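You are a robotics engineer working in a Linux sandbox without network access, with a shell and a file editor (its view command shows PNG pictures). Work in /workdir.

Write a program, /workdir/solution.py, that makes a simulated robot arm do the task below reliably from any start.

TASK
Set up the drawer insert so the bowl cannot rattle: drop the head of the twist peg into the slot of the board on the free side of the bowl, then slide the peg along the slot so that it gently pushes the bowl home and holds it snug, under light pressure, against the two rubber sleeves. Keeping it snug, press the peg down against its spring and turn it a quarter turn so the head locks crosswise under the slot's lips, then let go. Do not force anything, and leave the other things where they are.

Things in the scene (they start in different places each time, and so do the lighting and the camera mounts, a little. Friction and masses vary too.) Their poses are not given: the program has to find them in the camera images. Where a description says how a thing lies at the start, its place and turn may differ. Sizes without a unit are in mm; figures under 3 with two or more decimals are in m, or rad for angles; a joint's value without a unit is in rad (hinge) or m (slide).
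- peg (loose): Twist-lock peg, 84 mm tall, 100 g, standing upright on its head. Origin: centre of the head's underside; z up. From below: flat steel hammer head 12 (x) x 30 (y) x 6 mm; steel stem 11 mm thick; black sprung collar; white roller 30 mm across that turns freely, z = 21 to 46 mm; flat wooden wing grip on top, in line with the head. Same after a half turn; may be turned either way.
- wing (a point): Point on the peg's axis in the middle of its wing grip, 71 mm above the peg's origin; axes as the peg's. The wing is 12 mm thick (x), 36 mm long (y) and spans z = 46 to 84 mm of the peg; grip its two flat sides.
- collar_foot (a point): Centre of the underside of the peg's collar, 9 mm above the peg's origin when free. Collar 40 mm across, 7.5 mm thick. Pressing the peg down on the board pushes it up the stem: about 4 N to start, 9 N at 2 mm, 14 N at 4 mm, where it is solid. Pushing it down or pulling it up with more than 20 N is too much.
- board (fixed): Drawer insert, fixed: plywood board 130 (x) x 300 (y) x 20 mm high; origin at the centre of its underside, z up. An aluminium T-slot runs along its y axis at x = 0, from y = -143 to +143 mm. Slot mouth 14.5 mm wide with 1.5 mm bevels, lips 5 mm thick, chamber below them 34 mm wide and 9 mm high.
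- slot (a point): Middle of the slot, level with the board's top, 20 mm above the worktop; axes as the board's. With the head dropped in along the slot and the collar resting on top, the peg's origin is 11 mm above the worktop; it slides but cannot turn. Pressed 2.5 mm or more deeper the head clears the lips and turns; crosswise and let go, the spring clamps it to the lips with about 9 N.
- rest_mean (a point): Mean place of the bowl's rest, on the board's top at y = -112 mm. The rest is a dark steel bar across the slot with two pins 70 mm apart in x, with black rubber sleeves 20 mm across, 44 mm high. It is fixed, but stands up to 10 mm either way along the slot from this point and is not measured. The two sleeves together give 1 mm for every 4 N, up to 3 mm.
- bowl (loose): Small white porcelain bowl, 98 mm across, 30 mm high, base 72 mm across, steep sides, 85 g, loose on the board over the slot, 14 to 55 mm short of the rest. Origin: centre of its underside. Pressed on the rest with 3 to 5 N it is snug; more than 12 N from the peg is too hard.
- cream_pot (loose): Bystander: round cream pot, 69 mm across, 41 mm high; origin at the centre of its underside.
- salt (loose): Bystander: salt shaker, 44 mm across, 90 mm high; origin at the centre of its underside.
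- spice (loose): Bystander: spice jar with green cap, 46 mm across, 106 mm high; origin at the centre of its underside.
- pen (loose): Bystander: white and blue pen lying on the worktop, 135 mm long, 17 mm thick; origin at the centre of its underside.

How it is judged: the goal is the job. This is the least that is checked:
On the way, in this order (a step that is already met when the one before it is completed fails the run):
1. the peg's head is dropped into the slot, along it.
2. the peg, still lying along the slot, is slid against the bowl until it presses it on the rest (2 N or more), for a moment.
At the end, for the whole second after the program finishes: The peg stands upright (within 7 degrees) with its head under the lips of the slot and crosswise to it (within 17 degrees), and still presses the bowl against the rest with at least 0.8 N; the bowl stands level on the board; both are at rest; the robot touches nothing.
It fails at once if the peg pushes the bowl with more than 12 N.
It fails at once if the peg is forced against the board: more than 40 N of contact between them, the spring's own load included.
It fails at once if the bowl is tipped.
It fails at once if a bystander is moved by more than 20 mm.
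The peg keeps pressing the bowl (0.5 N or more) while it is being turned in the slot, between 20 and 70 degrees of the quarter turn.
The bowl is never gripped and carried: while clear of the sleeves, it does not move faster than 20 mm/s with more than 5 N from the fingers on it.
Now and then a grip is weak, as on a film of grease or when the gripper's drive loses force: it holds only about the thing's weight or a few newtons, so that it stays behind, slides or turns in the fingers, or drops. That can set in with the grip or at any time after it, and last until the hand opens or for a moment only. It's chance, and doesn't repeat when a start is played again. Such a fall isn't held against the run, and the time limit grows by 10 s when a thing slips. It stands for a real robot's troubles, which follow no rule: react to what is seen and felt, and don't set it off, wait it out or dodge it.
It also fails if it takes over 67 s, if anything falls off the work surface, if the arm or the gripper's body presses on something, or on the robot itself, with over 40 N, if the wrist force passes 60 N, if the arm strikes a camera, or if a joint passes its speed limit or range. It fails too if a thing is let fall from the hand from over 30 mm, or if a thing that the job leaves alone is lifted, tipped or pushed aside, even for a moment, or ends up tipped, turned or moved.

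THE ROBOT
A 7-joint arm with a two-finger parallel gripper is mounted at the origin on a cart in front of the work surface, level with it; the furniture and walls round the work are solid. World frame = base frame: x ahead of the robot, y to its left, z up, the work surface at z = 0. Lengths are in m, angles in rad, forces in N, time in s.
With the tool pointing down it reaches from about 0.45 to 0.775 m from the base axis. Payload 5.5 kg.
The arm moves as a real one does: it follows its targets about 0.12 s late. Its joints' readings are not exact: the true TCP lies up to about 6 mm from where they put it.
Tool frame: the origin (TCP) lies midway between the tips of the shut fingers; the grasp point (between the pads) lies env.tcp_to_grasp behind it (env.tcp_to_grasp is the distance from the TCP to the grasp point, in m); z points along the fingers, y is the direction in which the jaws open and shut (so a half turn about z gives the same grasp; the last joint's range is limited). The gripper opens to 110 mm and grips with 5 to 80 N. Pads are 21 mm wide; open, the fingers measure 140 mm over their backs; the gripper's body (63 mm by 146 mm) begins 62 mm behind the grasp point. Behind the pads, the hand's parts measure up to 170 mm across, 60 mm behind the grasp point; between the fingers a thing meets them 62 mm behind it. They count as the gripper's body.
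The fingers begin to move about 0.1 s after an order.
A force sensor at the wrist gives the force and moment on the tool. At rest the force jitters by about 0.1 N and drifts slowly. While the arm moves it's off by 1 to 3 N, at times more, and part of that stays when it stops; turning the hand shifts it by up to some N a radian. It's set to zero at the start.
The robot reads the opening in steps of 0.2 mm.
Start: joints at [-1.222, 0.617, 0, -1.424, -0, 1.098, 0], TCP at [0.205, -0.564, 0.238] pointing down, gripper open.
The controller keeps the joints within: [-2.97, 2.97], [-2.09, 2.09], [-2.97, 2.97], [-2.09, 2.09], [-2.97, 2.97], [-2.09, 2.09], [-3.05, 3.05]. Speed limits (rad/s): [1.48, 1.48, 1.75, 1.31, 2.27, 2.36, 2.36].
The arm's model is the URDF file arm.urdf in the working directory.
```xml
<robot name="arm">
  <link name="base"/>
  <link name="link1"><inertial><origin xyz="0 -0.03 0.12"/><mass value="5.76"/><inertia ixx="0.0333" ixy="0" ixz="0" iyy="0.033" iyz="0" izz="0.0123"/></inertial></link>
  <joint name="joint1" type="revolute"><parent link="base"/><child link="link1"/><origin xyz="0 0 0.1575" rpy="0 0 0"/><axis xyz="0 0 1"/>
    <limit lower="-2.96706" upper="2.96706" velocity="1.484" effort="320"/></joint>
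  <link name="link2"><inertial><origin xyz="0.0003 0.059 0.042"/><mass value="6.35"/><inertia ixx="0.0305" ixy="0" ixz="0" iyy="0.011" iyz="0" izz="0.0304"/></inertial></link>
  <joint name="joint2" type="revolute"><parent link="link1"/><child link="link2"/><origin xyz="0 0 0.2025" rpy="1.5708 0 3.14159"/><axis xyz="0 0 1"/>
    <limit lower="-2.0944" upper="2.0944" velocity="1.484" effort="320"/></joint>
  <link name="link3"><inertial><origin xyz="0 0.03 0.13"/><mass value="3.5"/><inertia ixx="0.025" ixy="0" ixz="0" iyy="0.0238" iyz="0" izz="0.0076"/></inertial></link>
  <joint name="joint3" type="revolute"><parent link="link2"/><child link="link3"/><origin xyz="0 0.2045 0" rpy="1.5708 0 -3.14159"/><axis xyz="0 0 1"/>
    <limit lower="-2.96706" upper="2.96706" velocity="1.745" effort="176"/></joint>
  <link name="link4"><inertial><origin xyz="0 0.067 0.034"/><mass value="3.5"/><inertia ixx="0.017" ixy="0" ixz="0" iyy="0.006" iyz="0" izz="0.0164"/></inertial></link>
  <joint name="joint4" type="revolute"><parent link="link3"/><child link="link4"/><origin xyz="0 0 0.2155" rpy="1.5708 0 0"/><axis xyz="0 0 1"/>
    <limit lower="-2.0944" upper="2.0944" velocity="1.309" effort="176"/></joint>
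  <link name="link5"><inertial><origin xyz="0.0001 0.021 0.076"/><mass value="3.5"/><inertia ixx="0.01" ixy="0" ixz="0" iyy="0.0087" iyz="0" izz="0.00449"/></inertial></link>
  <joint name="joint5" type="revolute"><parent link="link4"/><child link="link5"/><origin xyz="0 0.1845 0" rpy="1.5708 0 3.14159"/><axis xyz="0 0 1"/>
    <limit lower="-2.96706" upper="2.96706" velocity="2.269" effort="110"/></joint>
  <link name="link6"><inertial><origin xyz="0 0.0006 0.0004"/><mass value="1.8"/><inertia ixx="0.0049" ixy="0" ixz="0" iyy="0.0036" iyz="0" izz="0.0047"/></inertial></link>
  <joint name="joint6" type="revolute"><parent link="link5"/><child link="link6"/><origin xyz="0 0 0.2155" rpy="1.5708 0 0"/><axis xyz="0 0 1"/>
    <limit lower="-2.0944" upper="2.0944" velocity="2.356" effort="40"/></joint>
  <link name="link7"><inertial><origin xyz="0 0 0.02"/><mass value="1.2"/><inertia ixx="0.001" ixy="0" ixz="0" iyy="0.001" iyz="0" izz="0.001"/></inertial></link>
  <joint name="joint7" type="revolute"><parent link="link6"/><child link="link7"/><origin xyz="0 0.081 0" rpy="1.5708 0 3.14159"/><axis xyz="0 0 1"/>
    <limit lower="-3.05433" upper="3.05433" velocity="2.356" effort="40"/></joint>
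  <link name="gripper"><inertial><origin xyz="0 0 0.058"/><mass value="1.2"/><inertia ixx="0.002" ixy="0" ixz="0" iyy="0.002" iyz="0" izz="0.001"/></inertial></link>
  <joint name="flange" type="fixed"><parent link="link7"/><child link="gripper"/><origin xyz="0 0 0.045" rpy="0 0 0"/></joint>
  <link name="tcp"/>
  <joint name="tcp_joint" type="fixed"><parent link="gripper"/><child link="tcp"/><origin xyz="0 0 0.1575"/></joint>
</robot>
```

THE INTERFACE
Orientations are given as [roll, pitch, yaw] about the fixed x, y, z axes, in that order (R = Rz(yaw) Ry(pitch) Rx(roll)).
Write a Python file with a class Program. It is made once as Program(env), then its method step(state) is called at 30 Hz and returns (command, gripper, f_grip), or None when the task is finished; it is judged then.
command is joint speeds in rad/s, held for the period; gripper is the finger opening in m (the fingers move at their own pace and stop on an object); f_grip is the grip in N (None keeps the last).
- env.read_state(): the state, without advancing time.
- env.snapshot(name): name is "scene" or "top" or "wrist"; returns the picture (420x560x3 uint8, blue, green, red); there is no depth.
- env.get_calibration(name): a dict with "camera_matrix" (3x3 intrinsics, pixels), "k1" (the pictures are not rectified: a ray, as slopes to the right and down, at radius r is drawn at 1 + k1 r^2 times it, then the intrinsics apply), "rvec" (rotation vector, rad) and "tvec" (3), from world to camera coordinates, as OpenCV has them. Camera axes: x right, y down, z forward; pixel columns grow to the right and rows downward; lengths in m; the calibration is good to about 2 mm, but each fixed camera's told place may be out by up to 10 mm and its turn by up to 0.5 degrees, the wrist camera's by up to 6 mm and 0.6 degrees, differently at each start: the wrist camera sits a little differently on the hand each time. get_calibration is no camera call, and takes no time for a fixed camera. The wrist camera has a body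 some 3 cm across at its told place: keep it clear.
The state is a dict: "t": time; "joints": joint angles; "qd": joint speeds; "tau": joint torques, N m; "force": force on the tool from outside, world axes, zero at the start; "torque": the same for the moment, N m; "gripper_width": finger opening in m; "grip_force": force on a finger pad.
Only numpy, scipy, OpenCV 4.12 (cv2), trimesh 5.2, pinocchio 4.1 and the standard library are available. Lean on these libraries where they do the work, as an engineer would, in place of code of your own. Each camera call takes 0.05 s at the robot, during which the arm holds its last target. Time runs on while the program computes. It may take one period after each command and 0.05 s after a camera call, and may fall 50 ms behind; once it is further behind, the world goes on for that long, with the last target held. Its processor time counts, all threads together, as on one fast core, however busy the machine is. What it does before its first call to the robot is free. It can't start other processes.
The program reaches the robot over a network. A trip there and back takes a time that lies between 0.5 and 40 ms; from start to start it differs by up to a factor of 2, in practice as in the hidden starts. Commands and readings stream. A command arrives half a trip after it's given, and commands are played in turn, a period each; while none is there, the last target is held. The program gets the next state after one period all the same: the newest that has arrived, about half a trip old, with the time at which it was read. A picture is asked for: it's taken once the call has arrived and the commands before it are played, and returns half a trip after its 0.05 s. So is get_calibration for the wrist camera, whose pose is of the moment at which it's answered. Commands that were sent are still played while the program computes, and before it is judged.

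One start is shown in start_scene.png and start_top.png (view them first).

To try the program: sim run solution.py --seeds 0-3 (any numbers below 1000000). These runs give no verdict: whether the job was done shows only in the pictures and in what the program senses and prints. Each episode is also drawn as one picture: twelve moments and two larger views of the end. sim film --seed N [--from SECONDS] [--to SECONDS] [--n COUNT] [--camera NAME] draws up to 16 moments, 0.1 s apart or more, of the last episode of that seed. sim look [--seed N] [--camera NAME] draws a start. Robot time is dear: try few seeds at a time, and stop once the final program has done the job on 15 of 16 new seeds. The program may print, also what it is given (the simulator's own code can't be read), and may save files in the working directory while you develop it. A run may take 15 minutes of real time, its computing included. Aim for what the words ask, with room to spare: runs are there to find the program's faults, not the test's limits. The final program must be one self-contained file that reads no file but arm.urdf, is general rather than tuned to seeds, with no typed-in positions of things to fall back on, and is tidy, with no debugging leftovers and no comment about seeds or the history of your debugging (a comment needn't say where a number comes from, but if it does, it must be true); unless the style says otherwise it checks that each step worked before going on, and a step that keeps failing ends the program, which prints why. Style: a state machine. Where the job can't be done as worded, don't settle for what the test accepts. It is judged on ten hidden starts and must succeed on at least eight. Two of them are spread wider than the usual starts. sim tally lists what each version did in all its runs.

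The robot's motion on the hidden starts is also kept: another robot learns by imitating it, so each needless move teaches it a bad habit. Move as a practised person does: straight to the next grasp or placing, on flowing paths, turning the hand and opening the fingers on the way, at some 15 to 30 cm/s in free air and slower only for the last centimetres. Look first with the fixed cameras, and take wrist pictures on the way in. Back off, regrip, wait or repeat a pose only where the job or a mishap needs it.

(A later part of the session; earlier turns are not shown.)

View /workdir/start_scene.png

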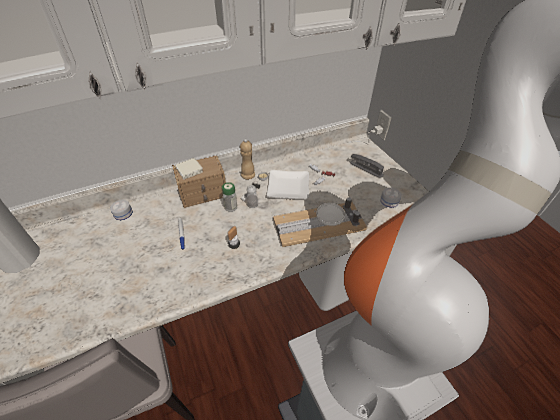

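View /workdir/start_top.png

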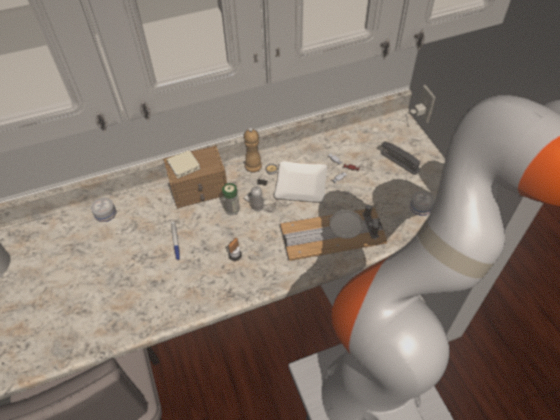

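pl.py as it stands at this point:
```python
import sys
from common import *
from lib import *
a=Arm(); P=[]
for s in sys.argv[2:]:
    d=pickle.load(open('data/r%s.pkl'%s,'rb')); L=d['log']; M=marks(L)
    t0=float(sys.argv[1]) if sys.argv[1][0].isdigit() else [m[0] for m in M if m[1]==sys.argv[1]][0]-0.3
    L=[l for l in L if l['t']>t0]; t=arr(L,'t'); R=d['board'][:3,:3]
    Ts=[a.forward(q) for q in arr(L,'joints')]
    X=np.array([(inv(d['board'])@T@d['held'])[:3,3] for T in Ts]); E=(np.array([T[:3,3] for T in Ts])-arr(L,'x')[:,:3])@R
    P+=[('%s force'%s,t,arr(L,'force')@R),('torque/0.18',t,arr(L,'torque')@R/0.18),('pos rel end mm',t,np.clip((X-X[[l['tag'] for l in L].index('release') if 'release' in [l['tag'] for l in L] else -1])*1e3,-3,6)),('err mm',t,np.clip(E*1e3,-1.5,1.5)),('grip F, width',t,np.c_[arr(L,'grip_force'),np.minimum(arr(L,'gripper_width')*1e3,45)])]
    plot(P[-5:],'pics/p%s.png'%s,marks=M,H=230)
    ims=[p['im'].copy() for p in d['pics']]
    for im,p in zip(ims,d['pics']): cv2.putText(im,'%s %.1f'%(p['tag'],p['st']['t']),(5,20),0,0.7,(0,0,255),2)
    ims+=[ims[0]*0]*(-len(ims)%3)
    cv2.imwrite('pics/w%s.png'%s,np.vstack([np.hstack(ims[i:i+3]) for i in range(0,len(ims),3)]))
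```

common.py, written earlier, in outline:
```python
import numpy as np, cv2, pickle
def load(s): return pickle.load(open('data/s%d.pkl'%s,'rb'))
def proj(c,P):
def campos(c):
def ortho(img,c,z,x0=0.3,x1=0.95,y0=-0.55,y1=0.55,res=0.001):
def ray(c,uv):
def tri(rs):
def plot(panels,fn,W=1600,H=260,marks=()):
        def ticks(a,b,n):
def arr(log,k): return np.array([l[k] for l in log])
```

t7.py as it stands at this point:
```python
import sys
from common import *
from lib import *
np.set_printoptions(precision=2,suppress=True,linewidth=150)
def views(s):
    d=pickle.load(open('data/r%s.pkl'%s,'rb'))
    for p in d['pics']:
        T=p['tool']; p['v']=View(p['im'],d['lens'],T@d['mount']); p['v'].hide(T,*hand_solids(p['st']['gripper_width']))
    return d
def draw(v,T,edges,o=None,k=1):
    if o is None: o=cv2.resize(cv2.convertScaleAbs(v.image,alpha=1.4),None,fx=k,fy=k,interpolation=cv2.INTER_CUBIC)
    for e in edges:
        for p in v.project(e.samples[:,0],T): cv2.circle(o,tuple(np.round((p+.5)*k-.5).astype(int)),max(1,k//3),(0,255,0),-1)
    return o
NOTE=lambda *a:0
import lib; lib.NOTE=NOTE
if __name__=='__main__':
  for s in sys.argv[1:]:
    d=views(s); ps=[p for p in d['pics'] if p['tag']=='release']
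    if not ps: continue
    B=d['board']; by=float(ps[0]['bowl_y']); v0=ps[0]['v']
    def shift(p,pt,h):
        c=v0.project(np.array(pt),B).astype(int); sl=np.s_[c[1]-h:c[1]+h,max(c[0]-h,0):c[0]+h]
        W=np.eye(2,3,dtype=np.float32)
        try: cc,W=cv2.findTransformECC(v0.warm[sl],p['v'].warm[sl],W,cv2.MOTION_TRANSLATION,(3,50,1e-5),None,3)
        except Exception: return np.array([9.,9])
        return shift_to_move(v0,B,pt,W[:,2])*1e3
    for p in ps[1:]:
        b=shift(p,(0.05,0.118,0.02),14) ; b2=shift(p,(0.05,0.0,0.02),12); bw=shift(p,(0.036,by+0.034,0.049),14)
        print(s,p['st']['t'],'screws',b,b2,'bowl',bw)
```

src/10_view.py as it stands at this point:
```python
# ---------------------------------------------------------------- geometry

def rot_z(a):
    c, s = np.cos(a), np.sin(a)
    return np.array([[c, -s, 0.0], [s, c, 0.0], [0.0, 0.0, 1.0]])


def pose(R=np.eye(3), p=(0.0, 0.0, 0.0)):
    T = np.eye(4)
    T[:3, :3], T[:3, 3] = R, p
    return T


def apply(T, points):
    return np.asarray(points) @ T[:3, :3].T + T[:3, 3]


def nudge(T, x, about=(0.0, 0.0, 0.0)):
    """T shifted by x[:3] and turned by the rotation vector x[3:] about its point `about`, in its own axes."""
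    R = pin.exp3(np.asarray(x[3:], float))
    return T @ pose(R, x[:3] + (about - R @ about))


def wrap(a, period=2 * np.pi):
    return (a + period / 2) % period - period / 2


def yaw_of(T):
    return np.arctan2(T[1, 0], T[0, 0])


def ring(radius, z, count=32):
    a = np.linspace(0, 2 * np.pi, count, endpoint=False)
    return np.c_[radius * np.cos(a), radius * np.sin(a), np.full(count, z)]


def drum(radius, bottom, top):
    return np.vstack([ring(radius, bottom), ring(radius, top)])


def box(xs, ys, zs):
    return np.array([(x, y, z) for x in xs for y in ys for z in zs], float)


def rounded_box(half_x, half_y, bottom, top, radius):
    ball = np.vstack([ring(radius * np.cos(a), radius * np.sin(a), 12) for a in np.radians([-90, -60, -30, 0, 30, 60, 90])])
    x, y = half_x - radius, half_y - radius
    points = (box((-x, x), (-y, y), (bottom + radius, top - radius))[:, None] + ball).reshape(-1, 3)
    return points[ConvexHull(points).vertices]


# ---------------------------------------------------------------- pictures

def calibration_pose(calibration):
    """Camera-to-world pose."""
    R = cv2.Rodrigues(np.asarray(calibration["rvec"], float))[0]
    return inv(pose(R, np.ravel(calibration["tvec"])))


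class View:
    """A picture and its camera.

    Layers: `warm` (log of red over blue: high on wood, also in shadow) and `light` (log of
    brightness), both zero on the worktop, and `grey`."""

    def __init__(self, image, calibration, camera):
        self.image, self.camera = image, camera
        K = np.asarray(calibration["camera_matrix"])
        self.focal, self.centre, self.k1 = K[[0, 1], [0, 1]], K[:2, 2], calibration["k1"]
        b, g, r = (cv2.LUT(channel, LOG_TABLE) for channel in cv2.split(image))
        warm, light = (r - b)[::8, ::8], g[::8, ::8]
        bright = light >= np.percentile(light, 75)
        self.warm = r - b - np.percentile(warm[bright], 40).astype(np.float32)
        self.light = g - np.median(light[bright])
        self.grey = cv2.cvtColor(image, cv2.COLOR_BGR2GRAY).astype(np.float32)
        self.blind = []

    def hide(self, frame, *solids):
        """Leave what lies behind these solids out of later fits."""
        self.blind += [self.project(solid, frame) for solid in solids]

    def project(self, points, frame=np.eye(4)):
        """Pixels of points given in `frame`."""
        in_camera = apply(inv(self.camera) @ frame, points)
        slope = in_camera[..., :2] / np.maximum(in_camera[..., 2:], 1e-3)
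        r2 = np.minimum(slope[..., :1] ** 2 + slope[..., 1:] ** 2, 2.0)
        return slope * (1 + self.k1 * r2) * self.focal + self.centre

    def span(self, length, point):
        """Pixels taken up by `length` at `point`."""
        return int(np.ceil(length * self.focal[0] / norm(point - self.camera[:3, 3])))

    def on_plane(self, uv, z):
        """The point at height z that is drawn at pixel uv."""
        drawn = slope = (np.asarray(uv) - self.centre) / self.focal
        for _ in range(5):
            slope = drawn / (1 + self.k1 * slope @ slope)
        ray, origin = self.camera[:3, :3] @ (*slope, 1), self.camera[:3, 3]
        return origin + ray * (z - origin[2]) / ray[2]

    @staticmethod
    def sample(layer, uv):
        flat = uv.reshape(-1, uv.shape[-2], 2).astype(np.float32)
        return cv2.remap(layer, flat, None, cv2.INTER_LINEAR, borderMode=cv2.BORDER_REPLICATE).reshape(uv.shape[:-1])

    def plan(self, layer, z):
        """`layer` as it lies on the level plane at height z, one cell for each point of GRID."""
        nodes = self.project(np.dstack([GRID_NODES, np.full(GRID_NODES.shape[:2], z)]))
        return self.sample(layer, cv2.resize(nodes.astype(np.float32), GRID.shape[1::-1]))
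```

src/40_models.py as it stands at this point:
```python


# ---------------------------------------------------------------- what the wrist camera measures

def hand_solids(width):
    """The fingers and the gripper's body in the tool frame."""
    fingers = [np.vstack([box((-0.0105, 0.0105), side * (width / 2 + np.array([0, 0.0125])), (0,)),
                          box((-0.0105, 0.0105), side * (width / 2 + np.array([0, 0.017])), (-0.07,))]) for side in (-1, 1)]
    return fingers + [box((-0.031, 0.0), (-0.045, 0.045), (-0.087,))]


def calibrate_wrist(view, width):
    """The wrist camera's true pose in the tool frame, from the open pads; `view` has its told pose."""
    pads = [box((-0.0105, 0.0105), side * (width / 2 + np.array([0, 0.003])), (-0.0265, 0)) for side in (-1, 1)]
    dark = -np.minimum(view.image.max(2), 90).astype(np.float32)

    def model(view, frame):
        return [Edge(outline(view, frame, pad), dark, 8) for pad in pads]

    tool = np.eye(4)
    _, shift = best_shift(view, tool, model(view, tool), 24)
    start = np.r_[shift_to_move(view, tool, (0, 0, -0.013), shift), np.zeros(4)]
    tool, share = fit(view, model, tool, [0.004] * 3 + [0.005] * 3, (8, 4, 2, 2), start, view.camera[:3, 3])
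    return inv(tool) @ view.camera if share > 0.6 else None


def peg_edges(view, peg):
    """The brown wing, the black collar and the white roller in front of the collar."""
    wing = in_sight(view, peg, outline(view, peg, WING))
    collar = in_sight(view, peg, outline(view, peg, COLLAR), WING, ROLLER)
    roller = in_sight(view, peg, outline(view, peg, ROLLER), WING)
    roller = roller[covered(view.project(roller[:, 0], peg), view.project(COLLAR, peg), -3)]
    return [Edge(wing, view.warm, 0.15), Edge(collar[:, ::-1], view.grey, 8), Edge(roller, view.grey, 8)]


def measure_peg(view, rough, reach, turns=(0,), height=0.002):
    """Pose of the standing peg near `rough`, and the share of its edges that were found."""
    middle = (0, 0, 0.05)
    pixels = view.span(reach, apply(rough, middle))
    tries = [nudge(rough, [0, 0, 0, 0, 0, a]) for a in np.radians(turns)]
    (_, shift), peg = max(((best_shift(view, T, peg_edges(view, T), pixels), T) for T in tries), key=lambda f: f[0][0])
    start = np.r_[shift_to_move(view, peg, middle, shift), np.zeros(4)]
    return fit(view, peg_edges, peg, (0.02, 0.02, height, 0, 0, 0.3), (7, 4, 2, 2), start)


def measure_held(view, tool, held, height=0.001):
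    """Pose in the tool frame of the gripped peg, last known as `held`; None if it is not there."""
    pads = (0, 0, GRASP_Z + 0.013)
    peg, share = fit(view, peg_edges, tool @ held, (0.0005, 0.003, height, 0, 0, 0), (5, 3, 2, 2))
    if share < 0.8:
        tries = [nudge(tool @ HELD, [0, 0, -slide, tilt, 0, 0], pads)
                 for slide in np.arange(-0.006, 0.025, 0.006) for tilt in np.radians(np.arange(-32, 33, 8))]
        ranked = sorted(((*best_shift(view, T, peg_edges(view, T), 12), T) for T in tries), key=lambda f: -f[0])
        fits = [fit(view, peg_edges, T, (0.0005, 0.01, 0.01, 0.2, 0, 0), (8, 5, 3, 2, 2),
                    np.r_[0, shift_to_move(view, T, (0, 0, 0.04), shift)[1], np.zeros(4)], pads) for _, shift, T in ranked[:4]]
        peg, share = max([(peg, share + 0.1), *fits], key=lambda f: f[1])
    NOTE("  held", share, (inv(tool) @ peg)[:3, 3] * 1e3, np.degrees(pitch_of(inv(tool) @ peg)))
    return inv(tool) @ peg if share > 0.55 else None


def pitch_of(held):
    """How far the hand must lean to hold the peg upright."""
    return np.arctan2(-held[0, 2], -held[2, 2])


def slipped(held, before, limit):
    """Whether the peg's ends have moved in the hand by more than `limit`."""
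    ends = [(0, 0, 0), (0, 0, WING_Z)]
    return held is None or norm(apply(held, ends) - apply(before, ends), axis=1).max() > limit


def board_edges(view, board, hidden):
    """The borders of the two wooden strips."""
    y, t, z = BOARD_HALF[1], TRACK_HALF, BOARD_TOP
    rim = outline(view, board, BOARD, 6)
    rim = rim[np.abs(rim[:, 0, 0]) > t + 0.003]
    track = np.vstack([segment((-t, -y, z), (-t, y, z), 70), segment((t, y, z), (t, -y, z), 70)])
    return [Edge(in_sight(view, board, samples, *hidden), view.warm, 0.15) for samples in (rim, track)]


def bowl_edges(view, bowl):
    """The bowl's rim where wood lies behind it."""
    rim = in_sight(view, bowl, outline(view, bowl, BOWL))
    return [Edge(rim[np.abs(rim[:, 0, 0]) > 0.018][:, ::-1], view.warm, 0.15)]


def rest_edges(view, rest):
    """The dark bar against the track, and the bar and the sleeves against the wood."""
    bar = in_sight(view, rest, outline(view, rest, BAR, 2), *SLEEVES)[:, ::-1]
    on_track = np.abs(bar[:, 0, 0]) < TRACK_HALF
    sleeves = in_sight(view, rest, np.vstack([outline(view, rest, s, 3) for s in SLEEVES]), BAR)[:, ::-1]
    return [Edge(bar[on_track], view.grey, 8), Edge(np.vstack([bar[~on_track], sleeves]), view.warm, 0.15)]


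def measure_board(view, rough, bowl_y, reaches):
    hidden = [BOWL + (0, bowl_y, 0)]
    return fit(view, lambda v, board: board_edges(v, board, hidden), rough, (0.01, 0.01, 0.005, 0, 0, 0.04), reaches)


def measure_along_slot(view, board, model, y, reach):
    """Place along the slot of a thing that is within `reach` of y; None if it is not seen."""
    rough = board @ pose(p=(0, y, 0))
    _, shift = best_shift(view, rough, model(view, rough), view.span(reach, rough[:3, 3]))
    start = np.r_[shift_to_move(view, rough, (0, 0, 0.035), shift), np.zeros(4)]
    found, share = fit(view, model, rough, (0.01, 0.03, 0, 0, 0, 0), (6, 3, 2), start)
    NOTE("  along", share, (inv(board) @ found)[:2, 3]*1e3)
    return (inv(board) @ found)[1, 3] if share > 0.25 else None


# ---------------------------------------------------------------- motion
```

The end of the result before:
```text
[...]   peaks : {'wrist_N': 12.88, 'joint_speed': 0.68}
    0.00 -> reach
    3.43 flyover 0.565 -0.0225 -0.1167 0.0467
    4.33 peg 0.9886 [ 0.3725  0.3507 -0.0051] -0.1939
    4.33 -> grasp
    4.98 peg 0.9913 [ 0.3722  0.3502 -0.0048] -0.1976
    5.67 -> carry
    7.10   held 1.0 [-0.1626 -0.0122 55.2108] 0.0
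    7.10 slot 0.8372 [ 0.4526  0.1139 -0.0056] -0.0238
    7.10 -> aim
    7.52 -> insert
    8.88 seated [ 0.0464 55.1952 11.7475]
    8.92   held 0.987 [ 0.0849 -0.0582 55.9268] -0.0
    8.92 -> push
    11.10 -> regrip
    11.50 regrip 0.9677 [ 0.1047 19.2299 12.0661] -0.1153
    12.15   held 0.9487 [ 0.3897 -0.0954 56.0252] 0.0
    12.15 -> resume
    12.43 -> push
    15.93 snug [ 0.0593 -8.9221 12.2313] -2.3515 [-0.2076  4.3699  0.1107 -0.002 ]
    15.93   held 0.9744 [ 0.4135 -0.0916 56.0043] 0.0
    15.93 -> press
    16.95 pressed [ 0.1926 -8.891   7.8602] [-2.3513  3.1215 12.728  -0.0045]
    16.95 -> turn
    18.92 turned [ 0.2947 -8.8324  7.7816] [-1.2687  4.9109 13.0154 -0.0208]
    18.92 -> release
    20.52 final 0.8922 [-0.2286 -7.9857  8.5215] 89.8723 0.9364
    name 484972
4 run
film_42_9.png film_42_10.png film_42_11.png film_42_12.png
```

```bash
cd /workdir; python pl.py turn 11; python - <<'E'
from common import *
ims=[pickle.load(open('data/r%s.pkl'%s,'rb'))['pics'][-1]['im'] for s in(9,10)]
cv2.imwrite('pics/a.png',cv2.resize(np.hstack(ims),None,fx=1.6,fy=1.6,interpolation=cv2.INTER_CUBIC))
E
```

View /workdir/pics/a.png

View /workdir/pics/p11.png

View /workdir/pics/w11.png

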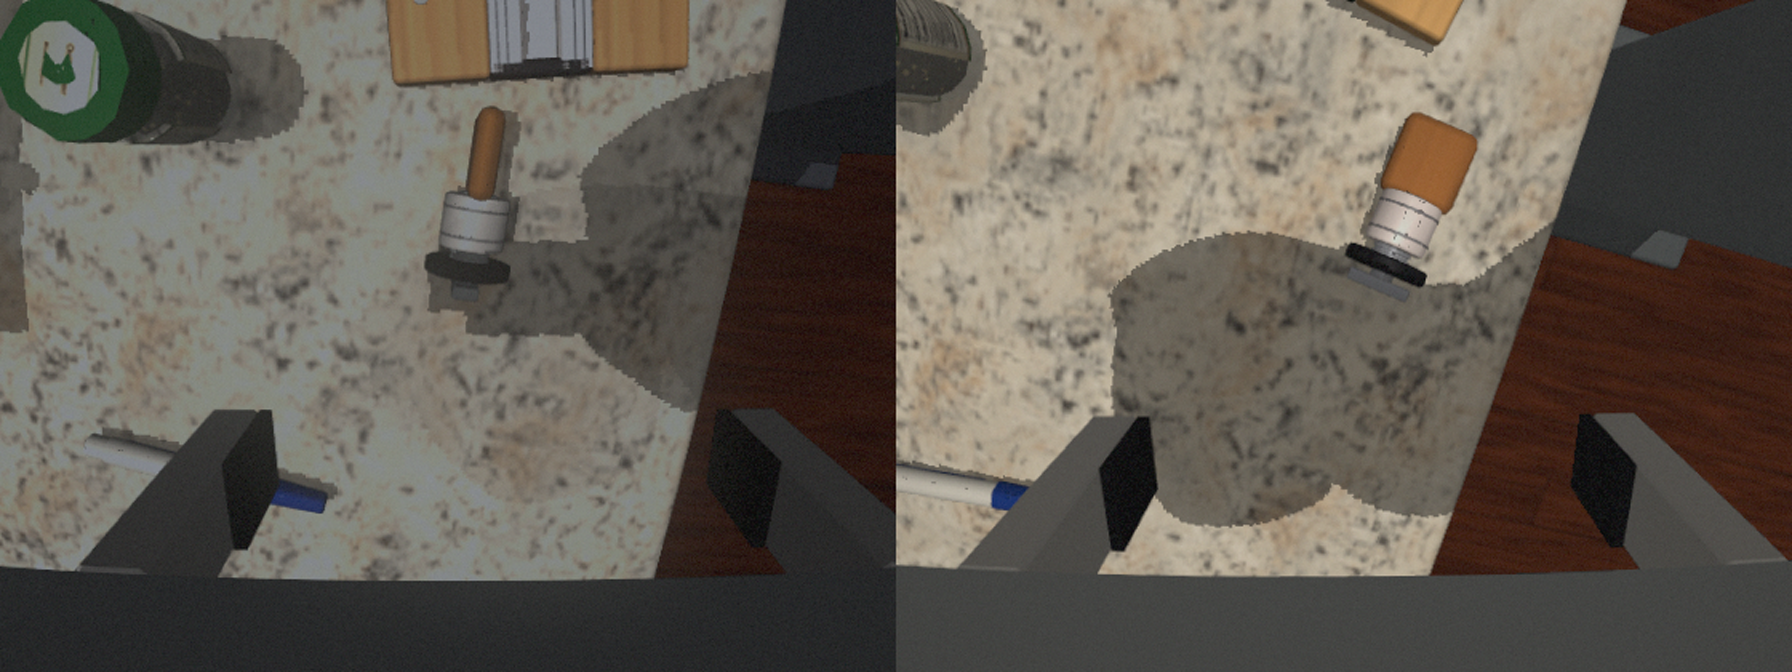

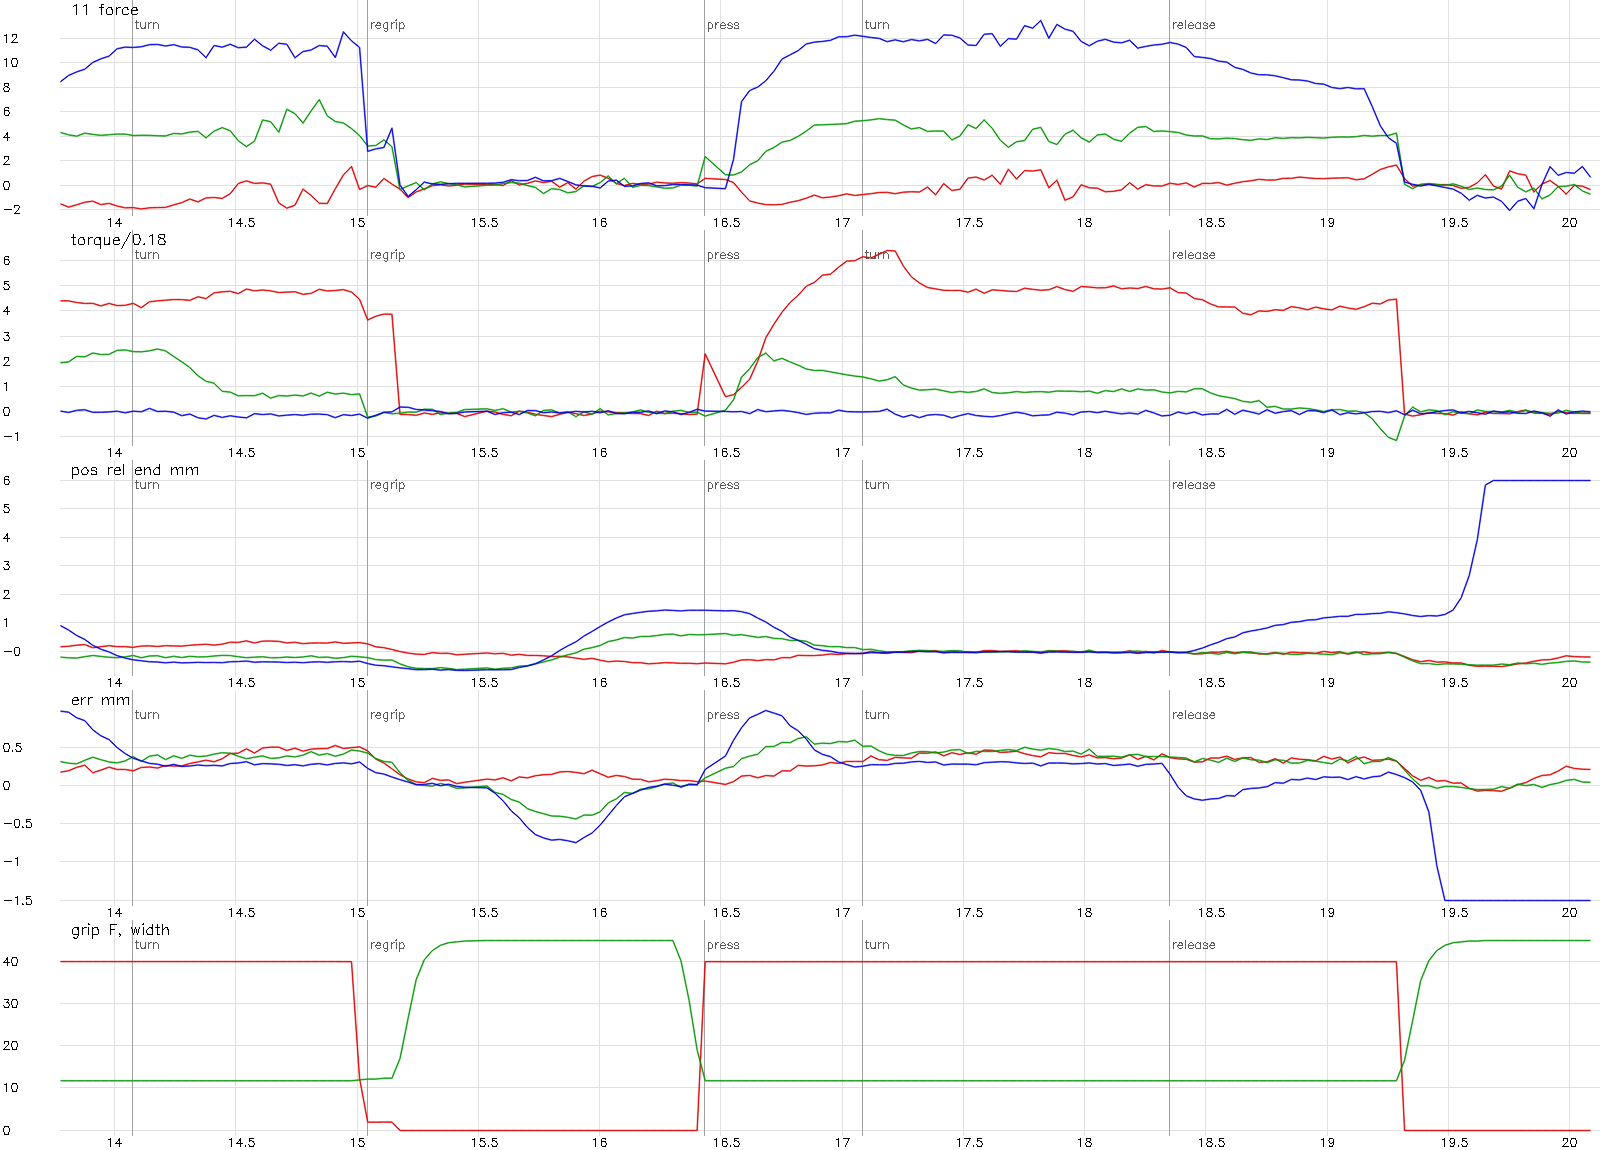

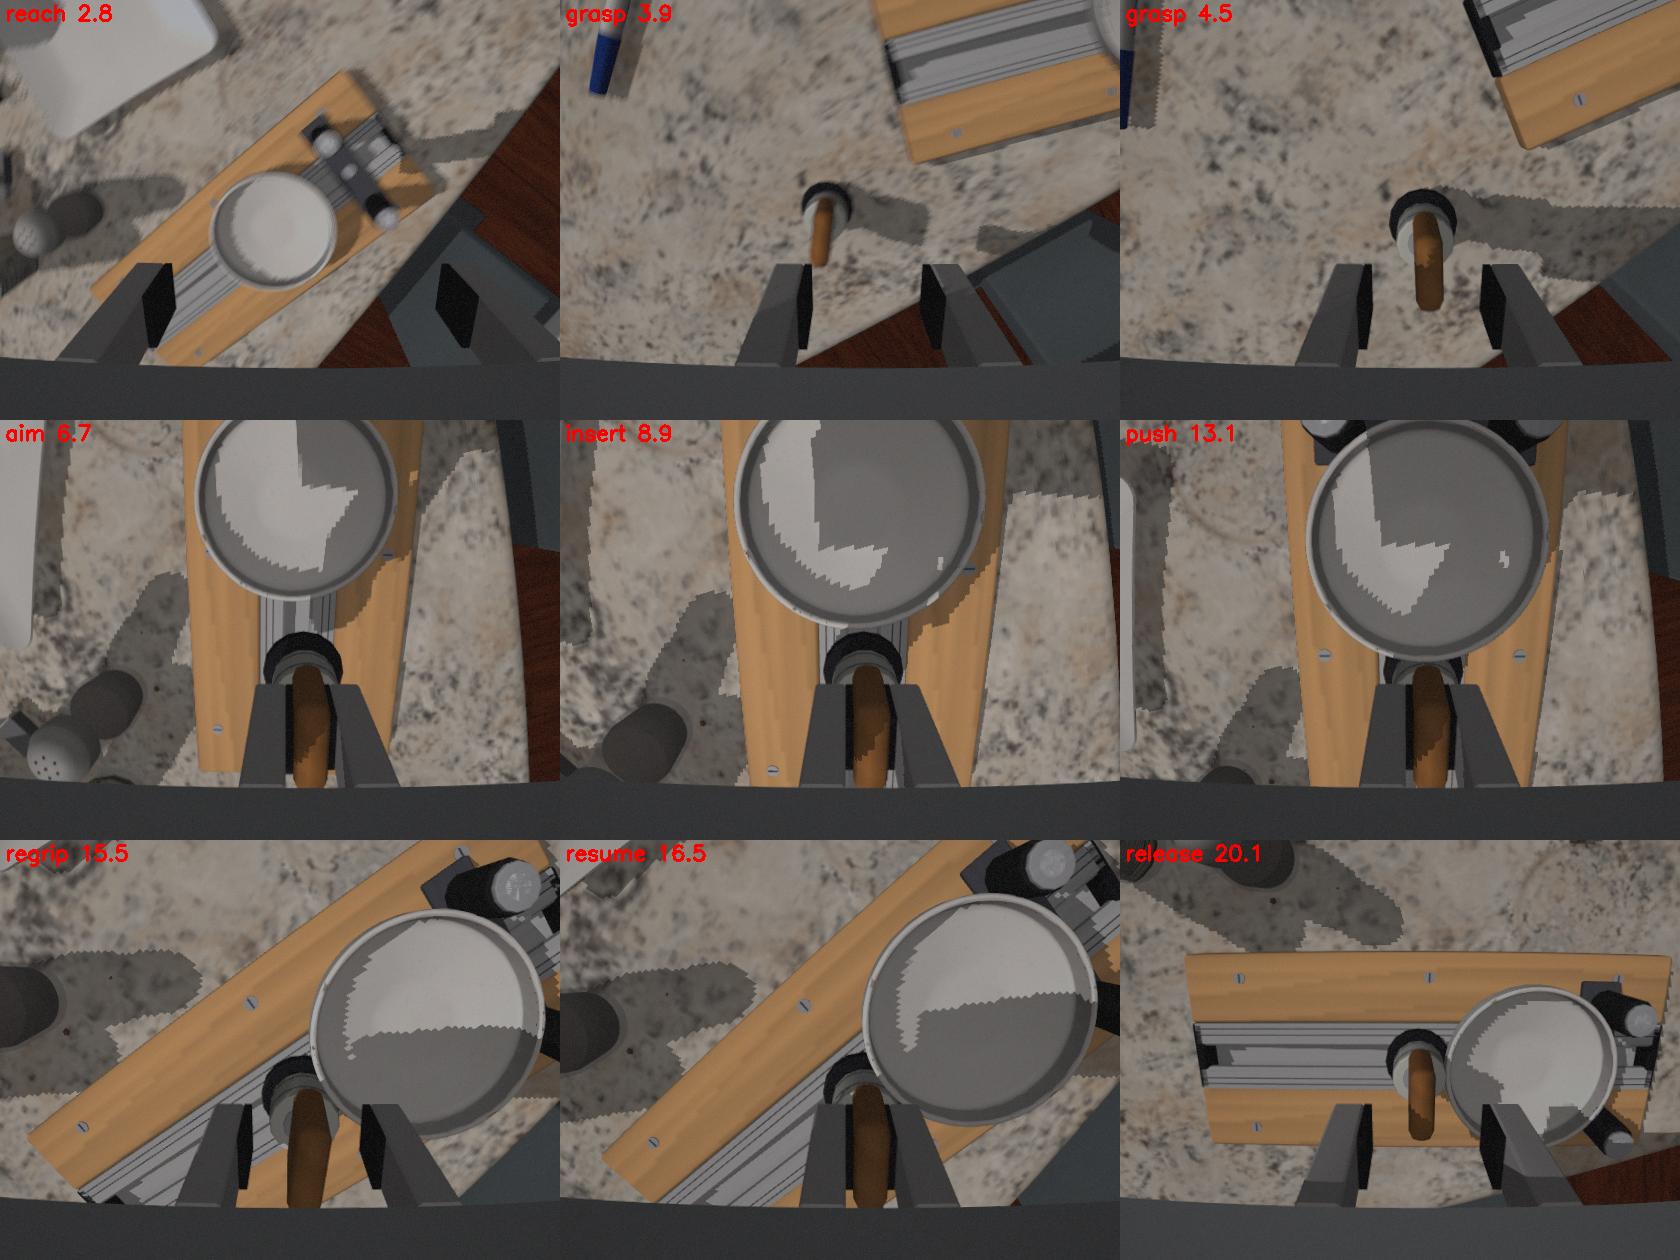

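```bash
cd /workdir; python - <<'E'
s=open('src/10_view.py').read()
s=s.replace("        self.blind = []\n","        self.brown = self.warm\n        self.blind = []\n")
open('src/10_view.py','w').write(s)
s=open('src/40_models.py').read()
s=s.replace("Edge(wing, view.warm, 0.15)","Edge(wing, view.brown, 0.15)")
s=s.replace('''def pitch_of(held):''','''def resting_poses(board, xy):
    """The ways a loose peg can rest at xy: standing, or lying with its wing on edge or flat."""
    on_board = over_board(board, xy)
    floor = board[2, 3] + BOARD_TOP * on_board
    heights = [floor, board[2, 3] + SEATED_Z] if on_board else [floor]
    poses = [pose(rot_z(a), (*xy, z)) for z in heights for a in np.radians(np.arange(0, 180, 30))]
    for roll, dip, z in ((0, 2, 0.020), (90, 10, 0.022)):
        R = pin.exp3(np.radians([90 + dip, 0, 0])) @ rot_z(np.radians(roll))
        poses += [pose(rot_z(a) @ R, (*xy, floor + z)) for a in np.radians(np.arange(0, 360, 18))]
    return poses


def find_loose_peg(view, board, near):
    """Pose of the peg, standing or lying, within a hand's breadth or two of `near`; None if it is not seen."""
    blobs = cv2.morphologyEx(cv2.GaussianBlur(view.brown, (0, 0), 4), cv2.MORPH_TOPHAT, np.ones((65, 65), np.uint8))
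    blobs = cv2.GaussianBlur(blobs, (0, 0), 6)
    blobs[norm(np.dstack(np.indices(blobs.shape)[::-1]) - view.project(near), axis=-1) > view.span(0.17, near)] = 0
    for patch in view.blind:
        hull = cv2.convexHull(patch.astype(np.int32))
        cv2.fillConvexPoly(blobs, hull, 0)
        cv2.polylines(blobs, [hull], True, 0, 16)
    best = (None, 0.0)
    for _ in range(6):
        uv = cv2.minMaxLoc(blobs)[3]
        cv2.circle(blobs, uv, 28, 0, -1)
        tries = []
        for T in resting_poses(board, view.on_plane(uv, 0.03)[:2]):
            wing = apply(T, (0, 0, WING_Z))
            T = pose(p=view.on_plane(uv, wing[2]) - wing) @ T
            score, shift = best_shift(view, T, peg_edges(view, T), 12)
            tries.append((score, pose(p=view.on_plane(uv + shift, wing[2]) - view.on_plane(uv, wing[2])) @ T))
        for _, T in sorted(tries, key=lambda f: -f[0])[:4]:
            best = max(best, refit_loose_peg(view, T), key=lambda f: f[1])
        NOTE("  loose", uv, best[1])
        if best[1] > 0.8:
            break
    return best[0] if best[1] > 0.55 else None


def refit_loose_peg(view, rough):
    """Fit the peg's place and heading on the surface it rests on."""
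    level = pose(p=apply(rough, (0, 0, 0.045)))
    attitude = inv(level) @ rough

    def model(view, frame):
        return [Edge(apply(attitude, samples), *rest) for samples, *rest in peg_edges(view, frame @ attitude)]

    level, share = fit(view, model, level, (0.01, 0.01, 0.001, 0, 0, 0.3), (8, 6, 4, 3, 2))
    return level @ attitude, share


def pitch_of(held):''')
open('src/40_models.py','w').write(s)
E
cat src/* > lib.py; cat > t8.py <<'E'
from t7 import *
import time
lib.NOTE=print
ims=[]
for s in sys.argv[1:]:
    d=views(s); p=[p for p in d['pics'] if p['tag']=='search'][0]; v=p['v']; v.brown=v.warm-0.5*v.light
    t=time.process_time(); near=p['tool'][:3,3]*(1,1,0)
    P=find_loose_peg(v,d['board'],near); print(time.process_time()-t,P)
    ims.append(draw(v,P,peg_edges(v,P),k=2) if P is not None else cv2.resize(v.image,None,fx=2,fy=2))
ims+=[ims[0]*0]*(len(ims)%2)
cv2.imwrite('pics/a.png',np.vstack([np.hstack(ims[i:i+2]) for i in range(0,len(ims),2)]))
E
python t8.py 9 10
```

View /workdir/pics/a.png

```text
  loose (305, 87) 0.671875
  loose (446, 334) 0.671875
  loose (301, 115) 0.671875
  loose (412, 8) 0.671875
  loose (396, 31) 0.671875
  loose (385, 0) 0.671875
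0.6323847899999999 [[ 1.   -0.   -0.05  0.48]
 [-0.05 -0.03 -1.    0.25]
 [ 0.    1.   -0.03  0.01]
 [ 0.    0.    0.    1.  ]]
  loose (328, 100) 0.6533333333333333
  loose (349, 345) 0.6533333333333333
  loose (355, 92) 0.6533333333333333
  loose (419, 156) 0.6533333333333333
  loose (344, 123) 0.6533333333333333
  loose (386, 245) 0.6533333333333333
0.63742093 [[-0.03 -0.99 -0.16  0.43]
 [-0.17  0.16 -0.97  0.19]
 [ 0.98  0.   -0.17  0.02]
 [ 0.    0.    0.    1.  ]]
```

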